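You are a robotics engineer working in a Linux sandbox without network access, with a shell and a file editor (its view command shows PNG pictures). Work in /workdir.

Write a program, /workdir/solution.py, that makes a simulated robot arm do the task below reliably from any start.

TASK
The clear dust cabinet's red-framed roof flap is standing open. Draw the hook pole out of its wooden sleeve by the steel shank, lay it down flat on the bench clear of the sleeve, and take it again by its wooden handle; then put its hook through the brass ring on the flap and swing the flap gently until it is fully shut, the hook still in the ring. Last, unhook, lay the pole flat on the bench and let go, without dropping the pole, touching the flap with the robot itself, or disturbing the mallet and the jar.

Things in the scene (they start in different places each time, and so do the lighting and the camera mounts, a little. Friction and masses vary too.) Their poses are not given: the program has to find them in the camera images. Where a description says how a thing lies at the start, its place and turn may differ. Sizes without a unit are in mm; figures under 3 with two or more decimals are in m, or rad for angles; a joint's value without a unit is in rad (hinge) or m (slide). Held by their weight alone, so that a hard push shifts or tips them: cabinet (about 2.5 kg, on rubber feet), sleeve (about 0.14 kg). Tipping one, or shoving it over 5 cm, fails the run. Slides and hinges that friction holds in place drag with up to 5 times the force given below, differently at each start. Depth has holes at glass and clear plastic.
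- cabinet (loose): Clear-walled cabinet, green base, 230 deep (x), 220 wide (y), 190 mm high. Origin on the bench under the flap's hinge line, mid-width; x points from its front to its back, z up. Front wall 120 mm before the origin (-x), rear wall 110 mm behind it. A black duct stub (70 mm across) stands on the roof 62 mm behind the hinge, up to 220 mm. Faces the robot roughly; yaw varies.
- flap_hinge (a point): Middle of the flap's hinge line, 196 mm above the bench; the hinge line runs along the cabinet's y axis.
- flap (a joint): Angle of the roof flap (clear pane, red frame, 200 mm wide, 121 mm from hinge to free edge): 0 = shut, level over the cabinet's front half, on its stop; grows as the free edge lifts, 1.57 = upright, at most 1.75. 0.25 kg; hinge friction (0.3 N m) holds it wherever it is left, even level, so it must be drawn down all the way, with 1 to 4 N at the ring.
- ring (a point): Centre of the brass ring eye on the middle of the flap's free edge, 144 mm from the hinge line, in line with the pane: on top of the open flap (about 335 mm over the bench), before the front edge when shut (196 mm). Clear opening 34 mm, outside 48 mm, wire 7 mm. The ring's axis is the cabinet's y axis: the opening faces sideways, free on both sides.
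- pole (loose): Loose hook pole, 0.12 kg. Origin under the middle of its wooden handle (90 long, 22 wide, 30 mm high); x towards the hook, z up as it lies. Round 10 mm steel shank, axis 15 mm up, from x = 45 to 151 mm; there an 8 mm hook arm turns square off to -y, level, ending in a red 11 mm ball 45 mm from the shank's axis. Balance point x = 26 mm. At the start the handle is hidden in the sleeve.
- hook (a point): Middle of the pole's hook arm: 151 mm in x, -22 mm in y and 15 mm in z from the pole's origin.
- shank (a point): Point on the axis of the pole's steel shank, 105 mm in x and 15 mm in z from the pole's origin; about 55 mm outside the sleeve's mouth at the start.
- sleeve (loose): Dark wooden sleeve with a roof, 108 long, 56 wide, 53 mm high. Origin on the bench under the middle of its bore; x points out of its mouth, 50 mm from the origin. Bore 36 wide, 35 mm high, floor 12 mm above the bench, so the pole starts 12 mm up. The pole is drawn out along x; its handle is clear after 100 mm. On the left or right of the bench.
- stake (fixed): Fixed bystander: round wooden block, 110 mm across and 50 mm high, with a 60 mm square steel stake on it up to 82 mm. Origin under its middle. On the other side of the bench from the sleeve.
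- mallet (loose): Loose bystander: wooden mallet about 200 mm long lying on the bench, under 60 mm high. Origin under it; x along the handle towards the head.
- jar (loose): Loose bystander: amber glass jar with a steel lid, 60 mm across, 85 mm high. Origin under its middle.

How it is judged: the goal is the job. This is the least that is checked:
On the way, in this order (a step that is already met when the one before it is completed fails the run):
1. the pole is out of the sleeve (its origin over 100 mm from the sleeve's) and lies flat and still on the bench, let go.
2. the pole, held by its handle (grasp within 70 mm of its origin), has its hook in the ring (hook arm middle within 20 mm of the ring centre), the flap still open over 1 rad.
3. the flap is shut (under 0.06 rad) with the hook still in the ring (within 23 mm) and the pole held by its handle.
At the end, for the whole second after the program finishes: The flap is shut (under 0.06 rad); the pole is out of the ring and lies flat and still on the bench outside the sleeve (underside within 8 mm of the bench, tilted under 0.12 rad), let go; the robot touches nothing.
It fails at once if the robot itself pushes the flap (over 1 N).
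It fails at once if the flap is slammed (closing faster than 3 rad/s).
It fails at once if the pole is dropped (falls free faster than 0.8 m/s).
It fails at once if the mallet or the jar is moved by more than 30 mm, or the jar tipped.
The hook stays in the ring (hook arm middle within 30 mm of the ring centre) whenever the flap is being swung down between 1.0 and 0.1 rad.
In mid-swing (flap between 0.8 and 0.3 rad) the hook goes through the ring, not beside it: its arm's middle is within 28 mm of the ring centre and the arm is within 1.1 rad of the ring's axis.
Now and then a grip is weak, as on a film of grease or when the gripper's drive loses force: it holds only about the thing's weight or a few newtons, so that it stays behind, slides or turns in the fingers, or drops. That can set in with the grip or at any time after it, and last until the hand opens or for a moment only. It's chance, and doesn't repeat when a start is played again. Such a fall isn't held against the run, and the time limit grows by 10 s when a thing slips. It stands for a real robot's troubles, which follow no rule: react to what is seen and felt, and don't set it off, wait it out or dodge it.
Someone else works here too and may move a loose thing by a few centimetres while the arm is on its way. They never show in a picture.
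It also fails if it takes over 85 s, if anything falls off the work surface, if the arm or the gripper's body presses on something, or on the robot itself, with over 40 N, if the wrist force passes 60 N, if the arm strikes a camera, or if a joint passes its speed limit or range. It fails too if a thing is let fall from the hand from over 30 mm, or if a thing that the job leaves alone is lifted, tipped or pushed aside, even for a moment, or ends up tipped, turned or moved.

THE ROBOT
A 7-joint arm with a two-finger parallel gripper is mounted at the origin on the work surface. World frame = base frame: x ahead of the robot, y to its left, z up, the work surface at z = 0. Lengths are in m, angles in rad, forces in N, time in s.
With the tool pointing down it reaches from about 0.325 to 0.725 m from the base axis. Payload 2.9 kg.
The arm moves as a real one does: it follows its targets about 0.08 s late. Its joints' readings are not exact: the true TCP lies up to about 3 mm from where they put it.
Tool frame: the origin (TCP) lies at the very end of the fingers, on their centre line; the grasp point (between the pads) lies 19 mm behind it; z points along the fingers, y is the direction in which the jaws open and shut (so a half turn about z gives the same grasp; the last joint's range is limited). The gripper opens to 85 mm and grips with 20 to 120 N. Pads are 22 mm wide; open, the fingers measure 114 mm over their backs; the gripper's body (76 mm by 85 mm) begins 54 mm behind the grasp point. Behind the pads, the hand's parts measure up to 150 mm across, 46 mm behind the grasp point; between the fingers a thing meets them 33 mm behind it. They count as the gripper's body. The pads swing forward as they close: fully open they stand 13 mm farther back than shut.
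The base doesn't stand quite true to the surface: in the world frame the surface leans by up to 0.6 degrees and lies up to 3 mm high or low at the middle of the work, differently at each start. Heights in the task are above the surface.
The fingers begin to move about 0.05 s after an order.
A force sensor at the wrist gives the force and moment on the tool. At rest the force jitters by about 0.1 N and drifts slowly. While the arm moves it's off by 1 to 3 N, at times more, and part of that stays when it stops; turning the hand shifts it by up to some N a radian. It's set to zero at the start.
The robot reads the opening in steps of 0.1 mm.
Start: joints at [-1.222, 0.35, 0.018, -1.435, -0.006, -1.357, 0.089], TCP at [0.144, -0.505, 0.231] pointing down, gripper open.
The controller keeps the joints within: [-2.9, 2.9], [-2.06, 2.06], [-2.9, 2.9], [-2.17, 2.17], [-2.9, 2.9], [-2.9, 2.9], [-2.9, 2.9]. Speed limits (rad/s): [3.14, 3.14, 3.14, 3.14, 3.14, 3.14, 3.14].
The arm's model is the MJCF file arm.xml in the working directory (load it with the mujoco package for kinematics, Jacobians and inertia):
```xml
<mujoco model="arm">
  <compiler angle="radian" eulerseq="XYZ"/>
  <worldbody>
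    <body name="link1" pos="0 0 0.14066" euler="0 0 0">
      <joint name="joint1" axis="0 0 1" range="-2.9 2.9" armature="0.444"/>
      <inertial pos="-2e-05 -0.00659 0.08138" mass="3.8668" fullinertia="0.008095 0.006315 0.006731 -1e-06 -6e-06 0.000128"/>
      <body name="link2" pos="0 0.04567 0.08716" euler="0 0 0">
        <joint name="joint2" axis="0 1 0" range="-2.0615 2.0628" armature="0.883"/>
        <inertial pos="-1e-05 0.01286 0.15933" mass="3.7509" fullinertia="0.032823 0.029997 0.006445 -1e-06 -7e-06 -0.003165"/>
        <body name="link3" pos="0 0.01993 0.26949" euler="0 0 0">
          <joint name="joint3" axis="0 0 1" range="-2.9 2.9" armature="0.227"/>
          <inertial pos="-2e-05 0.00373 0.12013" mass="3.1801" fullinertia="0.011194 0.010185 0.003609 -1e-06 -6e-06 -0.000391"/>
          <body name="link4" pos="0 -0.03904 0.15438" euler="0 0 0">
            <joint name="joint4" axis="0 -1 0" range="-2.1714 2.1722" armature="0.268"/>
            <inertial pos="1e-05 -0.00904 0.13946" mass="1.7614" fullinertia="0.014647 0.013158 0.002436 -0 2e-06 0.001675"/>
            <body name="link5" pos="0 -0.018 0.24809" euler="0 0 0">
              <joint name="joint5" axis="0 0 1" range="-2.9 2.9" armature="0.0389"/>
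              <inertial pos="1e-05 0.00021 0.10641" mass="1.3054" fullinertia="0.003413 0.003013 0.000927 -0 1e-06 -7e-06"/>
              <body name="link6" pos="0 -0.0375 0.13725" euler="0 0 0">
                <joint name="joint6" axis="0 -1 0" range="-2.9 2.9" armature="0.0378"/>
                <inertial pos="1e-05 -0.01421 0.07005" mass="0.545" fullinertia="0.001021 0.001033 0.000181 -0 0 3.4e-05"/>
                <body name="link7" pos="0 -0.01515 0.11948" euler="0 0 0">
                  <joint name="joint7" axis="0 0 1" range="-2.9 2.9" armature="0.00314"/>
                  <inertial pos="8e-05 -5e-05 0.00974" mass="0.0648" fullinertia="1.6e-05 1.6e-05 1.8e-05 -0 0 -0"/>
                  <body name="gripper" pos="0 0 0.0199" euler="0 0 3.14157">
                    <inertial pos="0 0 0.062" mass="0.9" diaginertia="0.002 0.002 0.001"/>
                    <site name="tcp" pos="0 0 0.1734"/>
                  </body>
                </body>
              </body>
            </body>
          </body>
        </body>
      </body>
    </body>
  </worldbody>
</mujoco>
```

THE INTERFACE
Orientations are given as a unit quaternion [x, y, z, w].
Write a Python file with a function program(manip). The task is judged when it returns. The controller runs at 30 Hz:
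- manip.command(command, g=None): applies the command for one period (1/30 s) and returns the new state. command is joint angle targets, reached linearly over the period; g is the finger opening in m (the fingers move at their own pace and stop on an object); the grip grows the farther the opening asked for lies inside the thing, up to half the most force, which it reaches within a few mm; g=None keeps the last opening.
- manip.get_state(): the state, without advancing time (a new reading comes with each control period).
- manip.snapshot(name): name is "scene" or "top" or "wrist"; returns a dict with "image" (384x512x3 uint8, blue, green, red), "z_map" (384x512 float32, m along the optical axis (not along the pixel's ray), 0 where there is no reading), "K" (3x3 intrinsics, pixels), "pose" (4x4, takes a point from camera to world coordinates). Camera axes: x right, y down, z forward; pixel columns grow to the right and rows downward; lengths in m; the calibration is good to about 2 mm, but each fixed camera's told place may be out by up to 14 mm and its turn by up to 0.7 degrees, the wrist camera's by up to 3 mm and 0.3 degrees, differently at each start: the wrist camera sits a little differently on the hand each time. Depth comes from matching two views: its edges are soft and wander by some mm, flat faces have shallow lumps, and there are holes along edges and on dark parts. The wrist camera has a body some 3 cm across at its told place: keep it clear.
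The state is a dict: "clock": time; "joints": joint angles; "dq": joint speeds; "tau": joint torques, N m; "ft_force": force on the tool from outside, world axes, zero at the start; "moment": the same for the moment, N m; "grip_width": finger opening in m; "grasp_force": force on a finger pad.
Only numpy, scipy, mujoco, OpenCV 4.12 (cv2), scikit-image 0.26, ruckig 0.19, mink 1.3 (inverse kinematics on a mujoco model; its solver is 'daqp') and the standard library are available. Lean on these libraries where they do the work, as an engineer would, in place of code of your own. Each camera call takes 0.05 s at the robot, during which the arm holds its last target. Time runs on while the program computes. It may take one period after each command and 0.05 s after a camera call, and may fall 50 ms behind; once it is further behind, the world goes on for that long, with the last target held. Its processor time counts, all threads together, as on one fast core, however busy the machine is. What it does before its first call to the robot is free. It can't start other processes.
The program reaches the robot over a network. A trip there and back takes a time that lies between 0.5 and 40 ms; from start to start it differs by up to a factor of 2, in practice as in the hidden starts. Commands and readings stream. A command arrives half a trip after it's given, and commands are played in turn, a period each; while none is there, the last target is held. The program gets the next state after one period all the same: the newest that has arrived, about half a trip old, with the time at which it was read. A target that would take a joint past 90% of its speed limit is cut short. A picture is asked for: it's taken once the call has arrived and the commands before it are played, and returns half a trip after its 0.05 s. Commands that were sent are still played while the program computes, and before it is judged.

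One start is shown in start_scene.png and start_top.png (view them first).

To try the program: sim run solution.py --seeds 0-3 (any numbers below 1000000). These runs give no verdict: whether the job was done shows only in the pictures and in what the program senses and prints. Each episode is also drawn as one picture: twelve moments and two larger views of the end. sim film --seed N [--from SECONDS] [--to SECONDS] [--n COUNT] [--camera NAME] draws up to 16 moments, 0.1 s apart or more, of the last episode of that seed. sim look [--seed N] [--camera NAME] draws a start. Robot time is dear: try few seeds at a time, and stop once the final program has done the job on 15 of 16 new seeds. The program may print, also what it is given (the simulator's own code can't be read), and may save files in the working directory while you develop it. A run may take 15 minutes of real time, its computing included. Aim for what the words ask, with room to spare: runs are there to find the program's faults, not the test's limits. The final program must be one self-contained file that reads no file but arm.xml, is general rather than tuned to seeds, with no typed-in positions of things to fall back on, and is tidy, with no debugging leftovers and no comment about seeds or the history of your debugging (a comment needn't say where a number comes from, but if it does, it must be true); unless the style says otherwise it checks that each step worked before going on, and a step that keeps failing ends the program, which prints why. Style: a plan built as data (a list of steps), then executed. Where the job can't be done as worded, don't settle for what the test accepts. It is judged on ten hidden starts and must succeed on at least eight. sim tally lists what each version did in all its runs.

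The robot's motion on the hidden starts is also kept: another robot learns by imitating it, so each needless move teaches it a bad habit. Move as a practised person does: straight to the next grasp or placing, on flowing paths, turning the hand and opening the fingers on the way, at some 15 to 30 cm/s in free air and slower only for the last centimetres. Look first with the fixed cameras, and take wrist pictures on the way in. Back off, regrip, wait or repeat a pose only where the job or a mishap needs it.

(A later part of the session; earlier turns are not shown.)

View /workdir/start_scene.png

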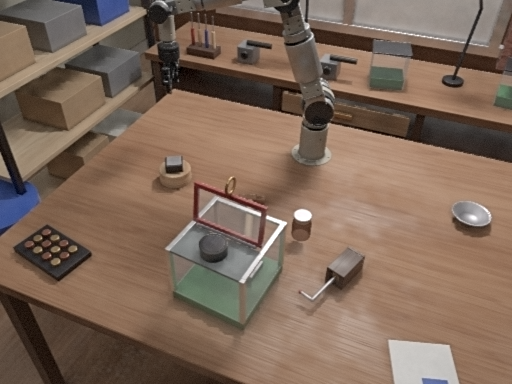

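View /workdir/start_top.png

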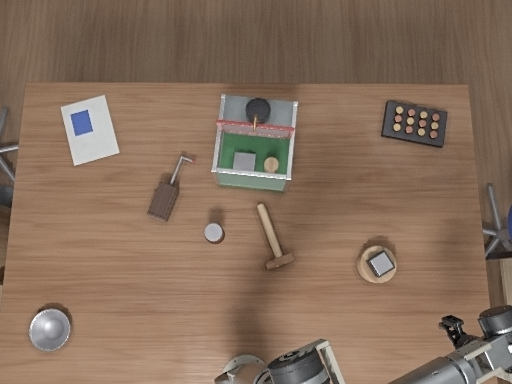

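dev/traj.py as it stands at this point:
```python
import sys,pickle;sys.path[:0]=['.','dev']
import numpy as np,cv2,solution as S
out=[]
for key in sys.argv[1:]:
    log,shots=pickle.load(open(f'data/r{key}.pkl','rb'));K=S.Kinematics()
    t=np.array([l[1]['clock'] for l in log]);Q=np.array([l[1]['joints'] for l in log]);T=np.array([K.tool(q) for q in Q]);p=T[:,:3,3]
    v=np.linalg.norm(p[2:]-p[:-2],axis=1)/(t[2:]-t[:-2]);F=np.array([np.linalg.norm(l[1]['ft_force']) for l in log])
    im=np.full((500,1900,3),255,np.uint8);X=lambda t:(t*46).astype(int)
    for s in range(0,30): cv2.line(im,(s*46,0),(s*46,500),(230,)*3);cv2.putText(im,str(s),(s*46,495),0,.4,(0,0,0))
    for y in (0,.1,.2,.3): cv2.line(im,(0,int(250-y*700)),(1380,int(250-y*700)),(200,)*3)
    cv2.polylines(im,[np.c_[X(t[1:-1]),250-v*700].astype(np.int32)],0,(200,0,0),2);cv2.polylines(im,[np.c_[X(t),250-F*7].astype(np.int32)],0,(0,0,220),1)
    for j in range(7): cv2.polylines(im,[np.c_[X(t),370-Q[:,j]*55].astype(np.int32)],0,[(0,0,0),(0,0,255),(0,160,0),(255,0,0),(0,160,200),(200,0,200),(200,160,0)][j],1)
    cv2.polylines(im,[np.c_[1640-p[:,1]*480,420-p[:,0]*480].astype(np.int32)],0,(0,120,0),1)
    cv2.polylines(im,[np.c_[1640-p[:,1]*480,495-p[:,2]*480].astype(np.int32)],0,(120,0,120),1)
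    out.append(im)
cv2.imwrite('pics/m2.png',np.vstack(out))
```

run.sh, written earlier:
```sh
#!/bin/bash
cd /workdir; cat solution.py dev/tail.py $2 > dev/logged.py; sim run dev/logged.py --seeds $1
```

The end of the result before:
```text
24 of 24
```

```bash
cd /workdir && dev/run.sh 110-112 > /tmp/b.txt 2>&1; grep -E "^seed .*ran|peaks|Could|Giving|KEY|The flap|Error" /tmp/b.txt; tail -30 /tmp/b.txt
```

```text
seed 110: ran (23.17 s, 0.06 s of it while the program computed)
  peaks (forces smoothed over 0.04 s; joint_speed as a share of its limit): {'wrist_N': 10.05, 'joint_speed': 0.64}
    The flap is shut and the pole lies on the bench.
    KEY 10908
seed 111: ran (21.43 s, 0.07 s of it while the program computed)
  peaks (forces smoothed over 0.04 s; joint_speed as a share of its limit): {'wrist_N': 9.62, 'joint_speed': 0.63}
    The flap is shut and the pole lies on the bench.
    KEY 58492
seed 112: ran (26.76 s, 0.43 s of it while the program computed)
  peaks (forces smoothed over 0.04 s; joint_speed as a share of its limit): {'wrist_N': 10.69, 'joint_speed': 0.64}
    The flap is shut and the pole lies on the bench.
    KEY 39063
      12.36 pole [477.7 479.1  -3.7] h -0.2 ypr [34.3 -0.1 -0.1] moved 7.6
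    13.41 put the hook through the ring
      15.52 grip at [34.   2.2 11.6] rpy deg [ -0.5 -39.   -0.2] shift 1.9
      15.55 cab [606.1 128.9  -2.6] yaw -0.359 flap 1.282 hook [  3.4 114.3 -54.3] F [0.4 0.7 1.2]
      16.07 grip at [33.7  1.5 11.5] rpy deg [ -0.2 -39.1   0.3] shift 0.2
      16.10 cab [603.5 120.8  -1.7] yaw -0.358 flap 1.274 hook [-35.8  58.9 -23.6] F [ 0.8  0.5 -0.3]
      16.42 grip at [34.1  2.  11.6] rpy deg [ -0.4 -39.   -0. ] shift 0.4
      16.45 cab [603.8 120.6  -1.7] yaw -0.361 flap 1.274 hook [-1.9 52.1 -0.5] F [ 0.6 -0.6 -1.5]
      17.20 grip at [33.8  2.  11.4] rpy deg [ -0.5 -39.1  -0.1] shift 0.4
      17.23 cab [603.9 120.4  -1.8] yaw -0.360 flap 1.274 hook [ 0.5 10.1 -0.6] F [ 0.  -0.2 -1.1]
    17.23 swing the flap shut
      17.98 grip at [34.   1.6 11.5] rpy deg [ -0.3 -38.4   0.1] shift 1.5
      18.01 cab [603.7 120.1  -2. ] yaw -0.360 flap 1.270 hook [  5.3  -0.6 -12.8] F [ 4.1 -1.6  3.4]
      18.62 grip at [34.   1.6 11.4] rpy deg [ -0.2 -38.4   0.3] shift 0.4
      18.65 cab [603.4 120.3  -2.3] yaw -0.360 flap 0.998 hook [  4.8   1.  -11.6] F [ 3.9 -2.   2.5]
      19.20 grip at [34.2  1.8 11.2] rpy deg [ -0.4 -38.5   0.1] shift 0.2
      19.23 cab [603.1 119.5  -2.5] yaw -0.361 flap 0.630 hook [ -1.6   2.5 -12.9] F [ 3.3 -1.3  2.2]
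      20.53 grip at [33.8  2.  11.1] rpy deg [ -0.4 -37.4  -0. ] shift 2.4
      20.65 cab [604.1 119.8  -3.2] yaw -0.359 flap 0.000 hook [  1.3   1.4 -12.8] F [-0.  -0.7  6.5]
    20.65 unhook
    21.58 lay the pole down
      23.36 grip at [34.   1.9 11.5] rpy deg [ -0.4 -38.   -0.1] shift 1.8
    24.62 withdraw the hand
      25.29 pole [376.6 469.3  -4.3] h -0.1 ypr [49.6  0.2  0.3] moved 4.0
    The flap is shut and the pole lies on the bench.
    KEY 39063
seed 110 drawn, picture: /workdir/pics/film_29_110.png
seed 111 drawn, picture: /workdir/pics/film_29_111.png
seed 112 drawn, picture: /workdir/pics/film_29_112.png
3 run
```

```bash
cd /workdir && python dev/traj.py 10908 58492 39063; grep -v "grip at" /tmp/b.txt | head -120
```

View /workdir/pics/m2.png

View /workdir/pics/film_29_112.png

```text
seed 110: ran (23.17 s, 0.06 s of it while the program computed)
  peaks (forces smoothed over 0.04 s; joint_speed as a share of its limit): {'wrist_N': 10.05, 'joint_speed': 0.64}
  printed:
    0.00 survey the bench
    0.00 take the pole by its shank
      0.00 lean -0.15 swerve 0.00
      3.77 pole [404.7 269.5  12.4] h 11.6 ypr [-16.5  -0.6  -0.2] moved 23.8
      4.15 pole [404.1 269.3  12.5] h 11.6 ypr [-16.4  -0.7  -0.5] moved 0.9
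    5.26 draw the pole out
    6.20 lay the pole on the bench
    7.80 take the pole by its handle
      8.61 pole [583.7 236.1   1.2] h -0.1 ypr [17.6 -0.4 -0.4] moved 3.7
    9.65 put the hook through the ring
      11.93 cab [664.9 -49.5  -0.6] yaw 0.246 flap 1.342 hook [-16.7 101.5  30. ] F [-0.6  0.   1.1]
      12.43 cab [665.3 -49.9  -0.5] yaw 0.243 flap 1.343 hook [-30.4  47.8 -26.2] F [-0.5  0.8 -1.4]
      13.24 cab [666.  -49.5   0.3] yaw 0.240 flap 1.339 hook [ 0.4 -0.5 -4. ] F [-0.7  0.6 -0.3]
    13.24 swing the flap shut
      13.95 cab [665.8 -49.7   0.6] yaw 0.242 flap 1.294 hook [  8.3   3.7 -10.8] F [1.4 0.9 3.3]
      14.62 cab [665.6 -49.8   0.6] yaw 0.248 flap 1.049 hook [  5.7   3.  -12. ] F [2.2 1.8 2. ]
      15.23 cab [665.5 -50.5   0.5] yaw 0.240 flap 0.641 hook [ -0.3  -1.5 -12.6] F [1.3 1.4 0.6]
      16.57 cab [666.3 -50.3   1.7] yaw 0.241 flap -0.008 hook [  1.5  -0.4 -12.7] F [-1.3  1.   7.8]
    16.57 unhook
    17.51 lay the pole down
    21.05 withdraw the hand
      21.72 pole [585.2 249.4   0.1] h 0.0 ypr [24.3 -0.3  0.2] moved 6.5
    The flap is shut and the pole lies on the bench.
    KEY 10908
seed 111: ran (21.43 s, 0.07 s of it while the program computed)
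  peaks (forces smoothed over 0.04 s; joint_speed as a share of its limit): {'wrist_N': 9.62, 'joint_speed': 0.63}
  printed:
    0.00 survey the bench
    0.00 take the pole by its shank
      0.00 lean -0.00 swerve 0.00
      1.83 pole [ 344.6 -404.8   16.7] h 12.1 ypr [-30.    0.4  -1.2] moved 16.0
      2.21 pole [ 345.  -402.3   16.4] h 12.0 ypr [-31.    0.2  -1.2] moved 1.9
    3.31 draw the pole out
    4.25 lay the pole on the bench
    5.48 take the pole by its handle
      6.25 pole [ 461.1 -461.9    3.1] h -0.3 ypr [-30.7   0.1  -0.5] moved 4.5
    7.28 put the hook through the ring
      10.36 cab [674.5  26.4   0.3] yaw -0.148 flap 1.563 hook [-23.9 -35.8 -63.6] F [-1.4  3.3 -0.2]
      10.89 cab [674.1  25.6  -0.2] yaw -0.150 flap 1.563 hook [-14.5  54.3 -38.9] F [-0.4 -0.1 -1.4]
      11.70 cab [674.4  25.6   0.3] yaw -0.148 flap 1.562 hook [-0.   8.4  0.6] F [-0.2 -0.5 -0.5]
    11.70 swing the flap shut
      12.40 cab [674.5  25.9   0.2] yaw -0.147 flap 1.530 hook [  4.2  -0.6 -13.9] F [ 3.7 -0.2  2.1]
      13.21 cab [674.1  25.4   0.5] yaw -0.148 flap 1.174 hook [  8.4   3.  -10.9] F [ 3.1 -0.2  3.4]
      13.94 cab [674.1  24.9   1.2] yaw -0.149 flap 0.705 hook [ -1.1   2.2 -12.5] F [ 2.2 -0.5  1.6]
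      15.28 cab [674.4  24.5   1.5] yaw -0.149 flap 0.001 hook [  0.1   0.6 -12.6] F [-0.8  0.3  7.1]
    15.28 unhook
    16.22 lay the pole down
    19.32 withdraw the hand
      19.98 pole [492.3 318.2  -0.7] h -0.3 ypr [46.   0.4 -0.7] moved 10.3
    The flap is shut and the pole lies on the bench.
    KEY 58492
seed 112: ran (26.76 s, 0.43 s of it while the program computed)
  peaks (forces smoothed over 0.04 s; joint_speed as a share of its limit): {'wrist_N': 10.69, 'joint_speed': 0.64}
  printed:
    0.00 survey the bench
    0.00 take the pole by its shank
      0.00 lean -0.30 swerve 0.00
      4.84 pole [471.  347.9   9.3] h 11.6 ypr [-10.4  -0.5  -1.5] moved 24.4
      5.22 pole [470.7 346.2   9.7] h 12.2 ypr [-9.3 -0.2 -0.6] moved 2.3
    6.33 draw the pole out
    7.34 lay the pole on the bench
    11.47 take the pole by its handle
      12.36 pole [477.7 479.1  -3.7] h -0.2 ypr [34.3 -0.1 -0.1] moved 7.6
    13.41 put the hook through the ring
      15.55 cab [606.1 128.9  -2.6] yaw -0.359 flap 1.282 hook [  3.4 114.3 -54.3] F [0.4 0.7 1.2]
      16.10 cab [603.5 120.8  -1.7] yaw -0.358 flap 1.274 hook [-35.8  58.9 -23.6] F [ 0.8  0.5 -0.3]
      16.45 cab [603.8 120.6  -1.7] yaw -0.361 flap 1.274 hook [-1.9 52.1 -0.5] F [ 0.6 -0.6 -1.5]
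      17.23 cab [603.9 120.4  -1.8] yaw -0.360 flap 1.274 hook [ 0.5 10.1 -0.6] F [ 0.  -0.2 -1.1]
    17.23 swing the flap shut
      18.01 cab [603.7 120.1  -2. ] yaw -0.360 flap 1.270 hook [  5.3  -0.6 -12.8] F [ 4.1 -1.6  3.4]
      18.65 cab [603.4 120.3  -2.3] yaw -0.360 flap 0.998 hook [  4.8   1.  -11.6] F [ 3.9 -2.   2.5]
      19.23 cab [603.1 119.5  -2.5] yaw -0.361 flap 0.630 hook [ -1.6   2.5 -12.9] F [ 3.3 -1.3  2.2]
      20.65 cab [604.1 119.8  -3.2] yaw -0.359 flap 0.000 hook [  1.3   1.4 -12.8] F [-0.  -0.7  6.5]
    20.65 unhook
    21.58 lay the pole down
    24.62 withdraw the hand
      25.29 pole [376.6 469.3  -4.3] h -0.1 ypr [49.6  0.2  0.3] moved 4.0
    The flap is shut and the pole lies on the bench.
    KEY 39063
seed 110 drawn, picture: /workdir/pics/film_29_110.png
seed 111 drawn, picture: /workdir/pics/film_29_111.png
seed 112 drawn, picture: /workdir/pics/film_29_112.png
3 run
```

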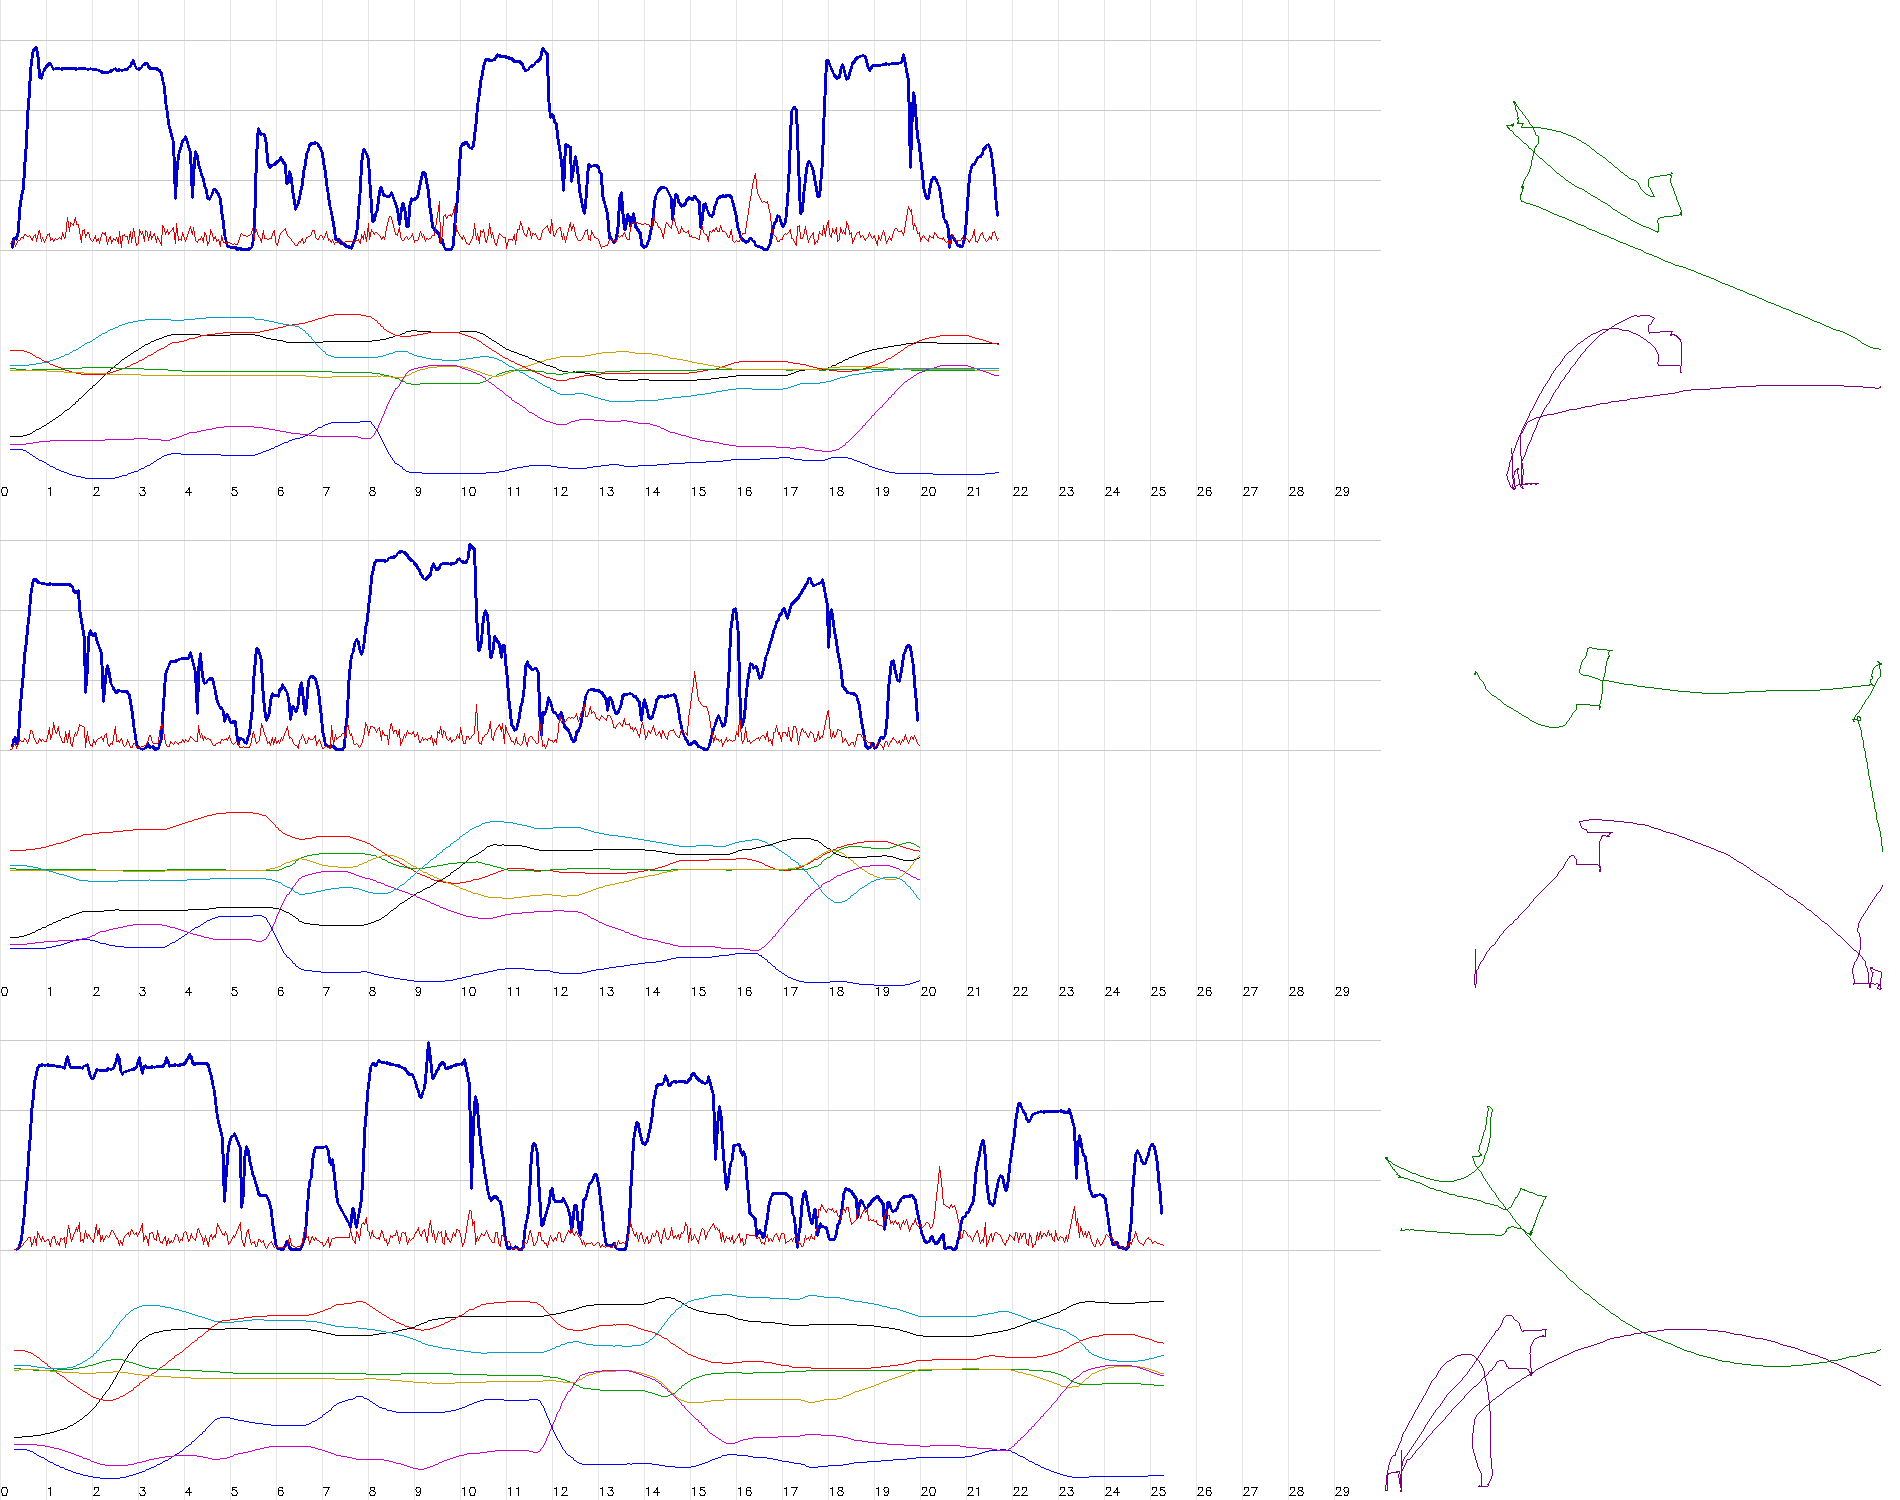

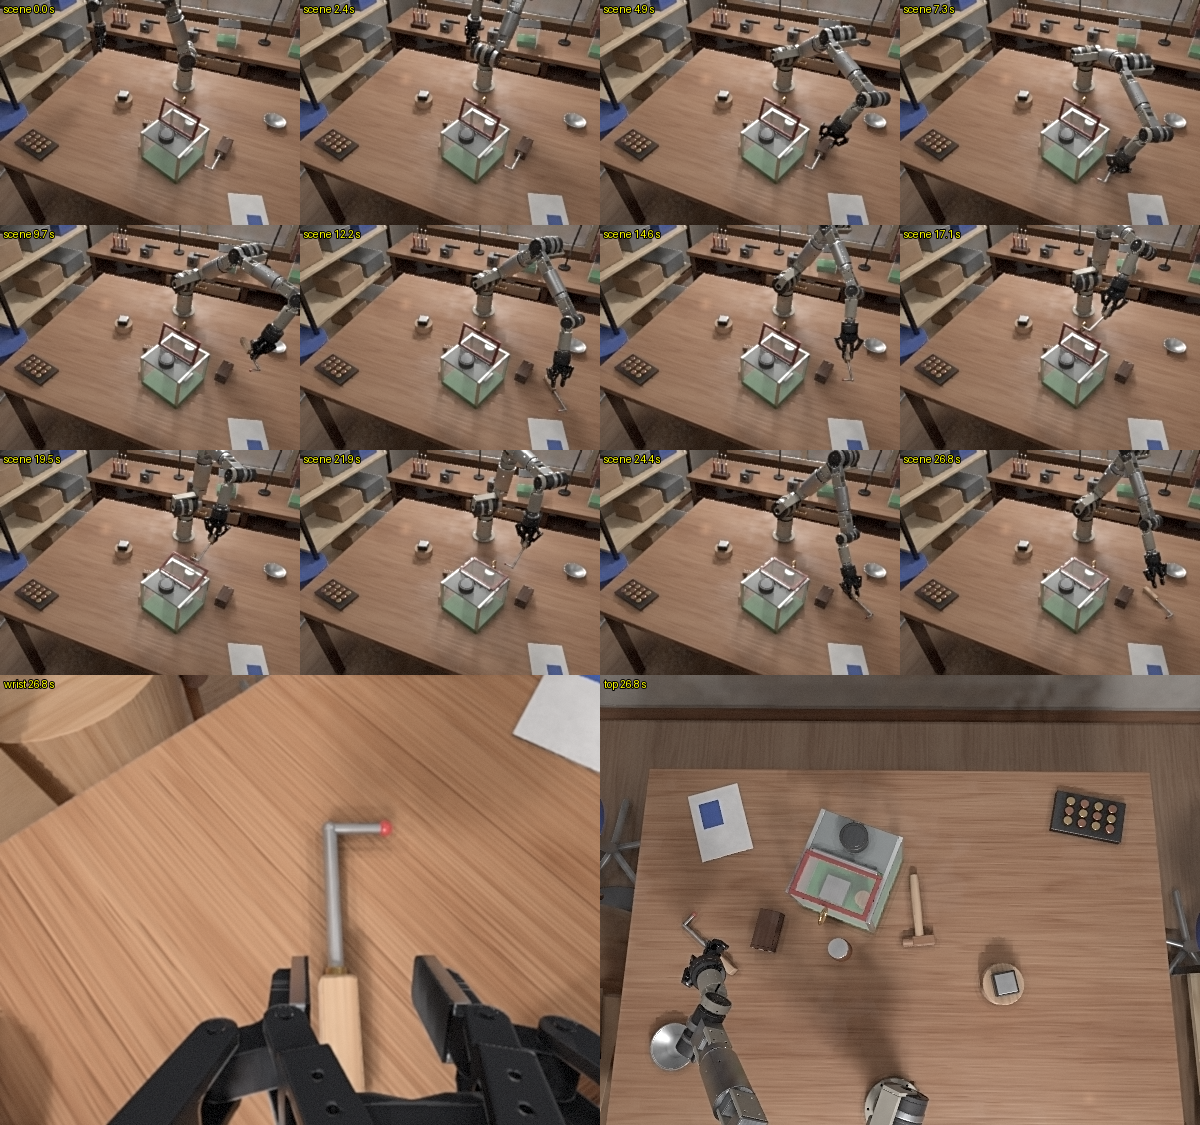

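```bash
cd /workdir && cat dev/show.py; python dev/show.py 39063 6.3 12.5 5; python dev/show.py 58492 18.2 20 2
```

```text
import sys,pickle;sys.path[:0]=['.','dev']
import numpy as np,cv2,solution as S
np.set_printoptions(precision=2,suppress=True,linewidth=200,floatmode='fixed')
log,shots=pickle.load(open(f'data/r{sys.argv[1]}.pkl','rb'))
K=S.Kinematics()
if len(sys.argv)>2:
    a,b=float(sys.argv[2]),float(sys.argv[3]);n=int(sys.argv[4]) if len(sys.argv)>4 else 1
    for step,st,q,g in log[::n]:
        if a<=st['clock']<=b: print('%.2f'%st['clock'],step[:8],(K.tool(q)[:3,3]*1e3).round(1),((K.tool(np.array(st['joints']))-K.tool(q))[:3,3]*1e3).round(1),'F',st['ft_force'].round(1),'M',st['moment'],'w %.1f g %.0f N %.1f'%(st['grip_width']*1e3,g*1e3,st['grasp_force']))
ims=[cv2.putText(x['image'].copy(),f'{t:.1f} {s}',(4,376),0,0.6,(0,255,255),2) for s,t,n,x in shots[2:] if n=='wrist']
ims+=[np.zeros_like(ims[0])]*(-len(ims)%4)
cv2.imwrite('pics/m.png',np.vstack([np.hstack(ims[i:i+4]) for i in range(0,len(ims),4)]))
6.47 draw the [551.50 331.10  18.90] [ 0.40 -0.50  0.10] F [-0.30 -0.30 -0.10] M [ 0.18 -0.03 -0.00] w 7.1 g 0 N 59.3
6.63 draw the [562.40 329.30  20.70] [-10.20   1.50  -2.50] F [-2.30  0.20  2.00] M [ 0.13  0.29 -0.09] w 7.1 g 0 N 59.5
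6.80 draw the [583.50 325.80  21.30] [-19.20   9.40  -2.60] F [-1.40  1.20  0.30] M [ 0.26  0.08 -0.04] w 7.1 g 0 N 59.3
6.97 draw the [604.90 322.30  21.50] [-17.40   6.10  -2.90] F [-0.30  1.00 -0.40] M [0.21 0.01 0.00] w 7.1 g 0 N 59.2
7.13 draw the [626.30 318.80  21.70] [-15.20   2.60  -3.10] F [ 1.20 -1.40 -0.20] M [ 0.17 -0.06 -0.01] w 7.1 g 0 N 59.2
7.59 lay the  [651.90 314.60  21.90] [-4.70  0.60 -2.40] F [-0.20  0.00 -1.80] M [ 0.27 -0.12 -0.01] w 7.1 g 0 N 59.2
7.76 lay the  [655.00 313.30  29.00] [-2.20  4.90 -7.90] F [ 0.00  1.10 -2.40] M [ 0.34 -0.16  0.01] w 7.1 g 0 N 59.2
7.92 lay the  [642.40 312.40  56.90] [  8.20  -2.00 -25.90] F [-0.20 -0.70 -3.60] M [ 0.27 -0.17  0.02] w 7.1 g 0 N 59.2
8.09 lay the  [624.10 311.80  96.70] [ 12.00  -2.40 -30.30] F [-1.10 -0.80 -2.40] M [ 0.24 -0.05 -0.01] w 7.1 g 0 N 59.2
8.26 lay the  [605.20 312.10 136.70] [ 13.10  -0.70 -29.60] F [ 0.60 -0.70 -1.20] M [ 0.27 -0.10 -0.00] w 7.1 g 0 N 59.2
8.43 lay the  [585.90 313.80 176.20] [ 14.20  -2.60 -28.40] F [0.10 0.20 0.70] M [ 0.27 -0.09 -0.01] w 7.1 g 0 N 59.2
8.59 lay the  [566.10 317.40 215.00] [ 15.00  -4.10 -27.40] F [-0.30 -2.10 -0.50] M [ 0.27 -0.08 -0.00] w 7.1 g 0 N 59.2
8.76 lay the  [545.40 324.30 252.10] [ 15.70  -6.00 -25.90] F [-1.50 -1.00 -1.80] M [ 0.26 -0.07 -0.01] w 7.1 g 0 N 59.2
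8.93 lay the  [523.80 337.80 284.70] [ 16.10 -11.10 -22.60] F [ 0.70  0.50 -1.10] M [ 0.24 -0.06  0.01] w 7.1 g 0 N 59.2
9.09 lay the  [505.00 365.70 296.50] [ 11.70 -21.00  -7.20] F [-0.50 -2.10 -2.50] M [0.19 0.00 0.00] w 7.1 g 0 N 59.2
9.26 lay the  [500.30 397.40 274.30] [  0.30 -20.30  17.20] F [-0.50 -0.10 -2.20] M [ 0.15  0.06 -0.01] w 7.1 g 0 N 59.2
9.43 lay the  [503.20 423.90 241.20] [ -6.40 -11.30  24.20] F [0.10 2.30 1.40] M [0.23 0.02 0.00] w 7.1 g 0 N 59.2
9.59 lay the  [509.10 447.20 205.00] [ -7.60 -11.10  25.00] F [ 0.70 -0.40 -2.60] M [0.28 0.06 0.01] w 7.1 g 0 N 59.2
9.76 lay the  [516.50 468.60 167.40] [ -8.50 -11.20  24.80] F [ 1.50 -0.30 -0.70] M [ 0.28  0.08 -0.00] w 7.1 g 0 N 59.2
9.93 lay the  [524.90 488.70 129.10] [ -8.70 -10.60  25.50] F [ 1.10  0.50 -2.70] M [0.27 0.09 0.00] w 7.1 g 0 N 59.2
10.09 lay the  [535.30 510.80  84.20] [-10.50 -13.00  31.70] F [-0.90  0.40 -0.30] M [ 0.26  0.10 -0.00] w 7.1 g 0 N 59.2
10.34 lay the  [542.70 525.10  51.70] [-5.00 -5.00 20.20] F [-0.50 -0.50  0.50] M [0.30 0.00 0.03] w 7.1 g 0 N 59.2
10.51 lay the  [544.30 528.20  32.80] [-1.40 -1.90 11.50] F [ 0.60  0.10 -1.90] M [0.30 0.09 0.01] w 7.1 g 0 N 59.2
10.68 lay the  [544.20 528.30  19.50] [ 1.90 -1.90  9.70] F [-0.10 -0.80 -1.20] M [0.22 0.08 0.01] w 7.1 g 0 N 59.2
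10.84 lay the  [544.20 528.40   9.00] [1.70 1.30 8.20] F [-0.60 -0.70 -0.60] M [0.30 0.09 0.00] w 7.1 g 0 N 59.2
11.01 lay the  [544.20 528.40   8.30] [0.50 0.80 1.10] F [-0.10 -0.40 -1.30] M [ 0.27  0.11 -0.01] w 7.1 g 0 N 59.2
11.18 lay the  [544.20 528.40   8.30] [0.50 0.50 1.00] F [-0.10  0.10  0.10] M [0.16 0.11 0.00] w 19.2 g 21 N 0.0
11.34 lay the  [544.20 528.40  12.90] [ 0.40  0.20 -3.90] F [ 0.00 -0.00  0.10] M [0.16 0.12 0.01] w 21.1 g 21 N 0.0
11.51 take the [544.20 528.40  31.50] [ -2.10  -3.10 -20.60] F [-0.80  0.30 -2.40] M [ 0.18  0.15 -0.01] w 21.1 g 42 N 0.0
11.68 take the [542.40 527.00  43.20] [ 0.80  0.70 -9.60] F [ 0.70 -0.20  1.40] M [0.18 0.09 0.00] w 38.1 g 42 N 0.0
11.84 take the [535.40 521.80  44.40] [ 6.10  4.30 -2.10] F [ 0.60 -0.40  0.50] M [0.17 0.10 0.02] w 42.0 g 42 N 0.0
12.01 take the [526.20 514.90  45.60] [ 6.10  5.60 -0.20] F [ 1.00 -0.40 -1.10] M [-0.01  0.20 -0.01] w 42.0 g 42 N 0.0
12.18 take the [516.70 507.80  46.80] [6.20 5.70 0.20] F [ 2.10  0.80 -0.10] M [-0.06  0.25  0.01] w 42.0 g 42 N 0.0
12.43 take the [508.40 501.60  47.60] [3.40 6.10 1.10] F [1.40 3.00 0.30] M [-0.02  0.24  0.06] w 42.0 g 42 N 0.0
18.22 lay the  [513.10 344.50  48.00] [-5.40 -8.80 10.50] F [-1.30 -0.50 -2.60] M [-0.45  0.33 -0.04] w 20.8 g 0 N 61.1
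18.28 lay the  [513.70 345.10  42.10] [-1.00 -5.80 10.60] F [-0.70  0.50 -2.50] M [-0.40  0.35 -0.00] w 20.8 g 0 N 61.1
18.35 lay the  [513.80 345.10  36.70] [ 1.80 -3.80 10.80] F [-0.60  0.40 -1.10] M [-0.39  0.30 -0.02] w 20.8 g 0 N 61.1
18.42 lay the  [513.80 345.10  31.40] [ 2.10 -3.50 10.40] F [-0.70  0.10 -0.90] M [-0.43  0.35 -0.01] w 20.8 g 0 N 61.1
18.48 lay the  [513.90 345.10  26.00] [ 2.30 -3.60 10.30] F [-0.60  0.20 -0.50] M [-0.42  0.35 -0.00] w 20.8 g 0 N 61.1
18.55 lay the  [513.90 345.10  20.70] [ 2.50 -3.60 10.30] F [ 0.10  1.00 -0.40] M [-0.42  0.34 -0.01] w 20.8 g 0 N 61.1
18.62 lay the  [513.90 345.10  16.20] [ 2.60 -3.70  9.60] F [-0.60  0.60 -1.20] M [-0.43  0.35 -0.02] w 20.8 g 0 N 61.1
18.68 lay the  [513.90 345.10  13.90] [ 2.40 -3.10  7.00] F [-0.80  0.80 -2.00] M [-0.41  0.37 -0.01] w 20.8 g 0 N 61.1
18.75 lay the  [513.90 345.10  13.60] [ 2.30 -3.10  4.00] F [-0.10  0.00 -1.70] M [-0.44  0.39 -0.00] w 20.8 g 0 N 61.1
18.82 lay the  [513.90 345.10  13.60] [ 2.40 -3.40  2.90] F [-0.50  0.30 -1.30] M [-0.42  0.36 -0.01] w 20.8 g 0 N 61.1
18.88 lay the  [513.90 345.10  13.60] [ 2.70 -3.30  2.90] F [-0.50  0.60 -0.80] M [-0.42  0.36 -0.01] w 20.8 g 35 N 61.1
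18.95 lay the  [513.90 345.10  13.60] [ 2.90 -3.20  3.00] F [-0.20  0.30 -0.10] M [-0.33  0.28 -0.01] w 24.4 g 35 N 0.0
19.02 lay the  [513.90 345.10  13.60] [ 3.30 -3.10  3.50] F [-0.30  0.20  0.20] M [-0.31  0.27 -0.01] w 33.7 g 35 N 0.0
19.08 lay the  [513.90 345.10  13.90] [ 3.40 -3.00  3.30] F [-0.30  0.10  1.00] M [-0.32  0.24 -0.01] w 34.8 g 35 N 0.0
19.15 lay the  [513.90 345.10  15.90] [ 2.80 -2.40  0.90] F [-0.20  0.60  0.40] M [-0.33  0.26 -0.01] w 34.8 g 35 N 0.0
19.22 lay the  [513.90 345.10  21.20] [ 1.80 -1.90 -4.70] F [ 0.10  0.10 -0.00] M [-0.32  0.26  0.00] w 34.8 g 35 N 0.0
19.28 lay the  [513.90 345.10  28.70] [  0.60  -1.80 -11.30] F [-0.40 -0.40 -1.00] M [-0.38  0.31 -0.01] w 34.8 g 35 N 0.0
19.35 withdraw [513.90 345.10  36.80] [ -0.00  -1.30 -13.60] F [-1.20 -0.20  0.40] M [-0.34  0.29 -0.01] w 34.8 g 42 N 0.0
19.42 withdraw [513.90 345.10  44.50] [ -0.20  -0.40 -13.00] F [-1.50 -0.40  0.80] M [-0.33  0.26  0.00] w 38.4 g 42 N 0.0
19.48 withdraw [513.90 345.10  52.00] [ -0.90  -0.50 -12.70] F [-0.30  1.10  0.50] M [-0.31  0.24  0.00] w 42.0 g 42 N 0.0
19.55 withdraw [513.90 345.10  60.30] [ -2.50  -1.60 -14.70] F [-0.70  1.10  0.20] M [-0.34  0.28 -0.00] w 42.0 g 42 N 0.0
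19.62 withdraw [513.90 345.20  69.80] [ -3.30  -2.40 -17.20] F [-1.10  0.90 -0.30] M [-0.33  0.29  0.00] w 42.0 g 42 N 0.0
19.68 withdraw [513.90 345.20  79.80] [ -3.00  -2.80 -18.20] F [-1.90  0.20 -0.90] M [-0.33  0.25 -0.01] w 42.0 g 42 N 0.0
19.75 withdraw [513.90 345.20  88.80] [ -2.80  -3.00 -17.50] F [-0.40  0.50 -0.70] M [-0.31  0.25 -0.01] w 42.0 g 42 N 0.0
19.82 withdraw [514.00 345.20  95.20] [ -2.80  -2.00 -14.20] F [-1.40  1.10  0.90] M [-0.29  0.24  0.01] w 42.0 g 42 N 0.0
19.88 withdraw [514.00 345.10  98.10] [-2.40 -1.80 -9.10] F [-1.70  0.80  0.60] M [-0.29  0.24 -0.02] w 42.0 g 42 N 0.0
19.95 withdraw [514.00 345.10  98.70] [-2.20 -1.80 -5.20] F [0.30 0.30 0.80] M [-0.30  0.23 -0.01] w 42.0 g 42 N 0.0
```

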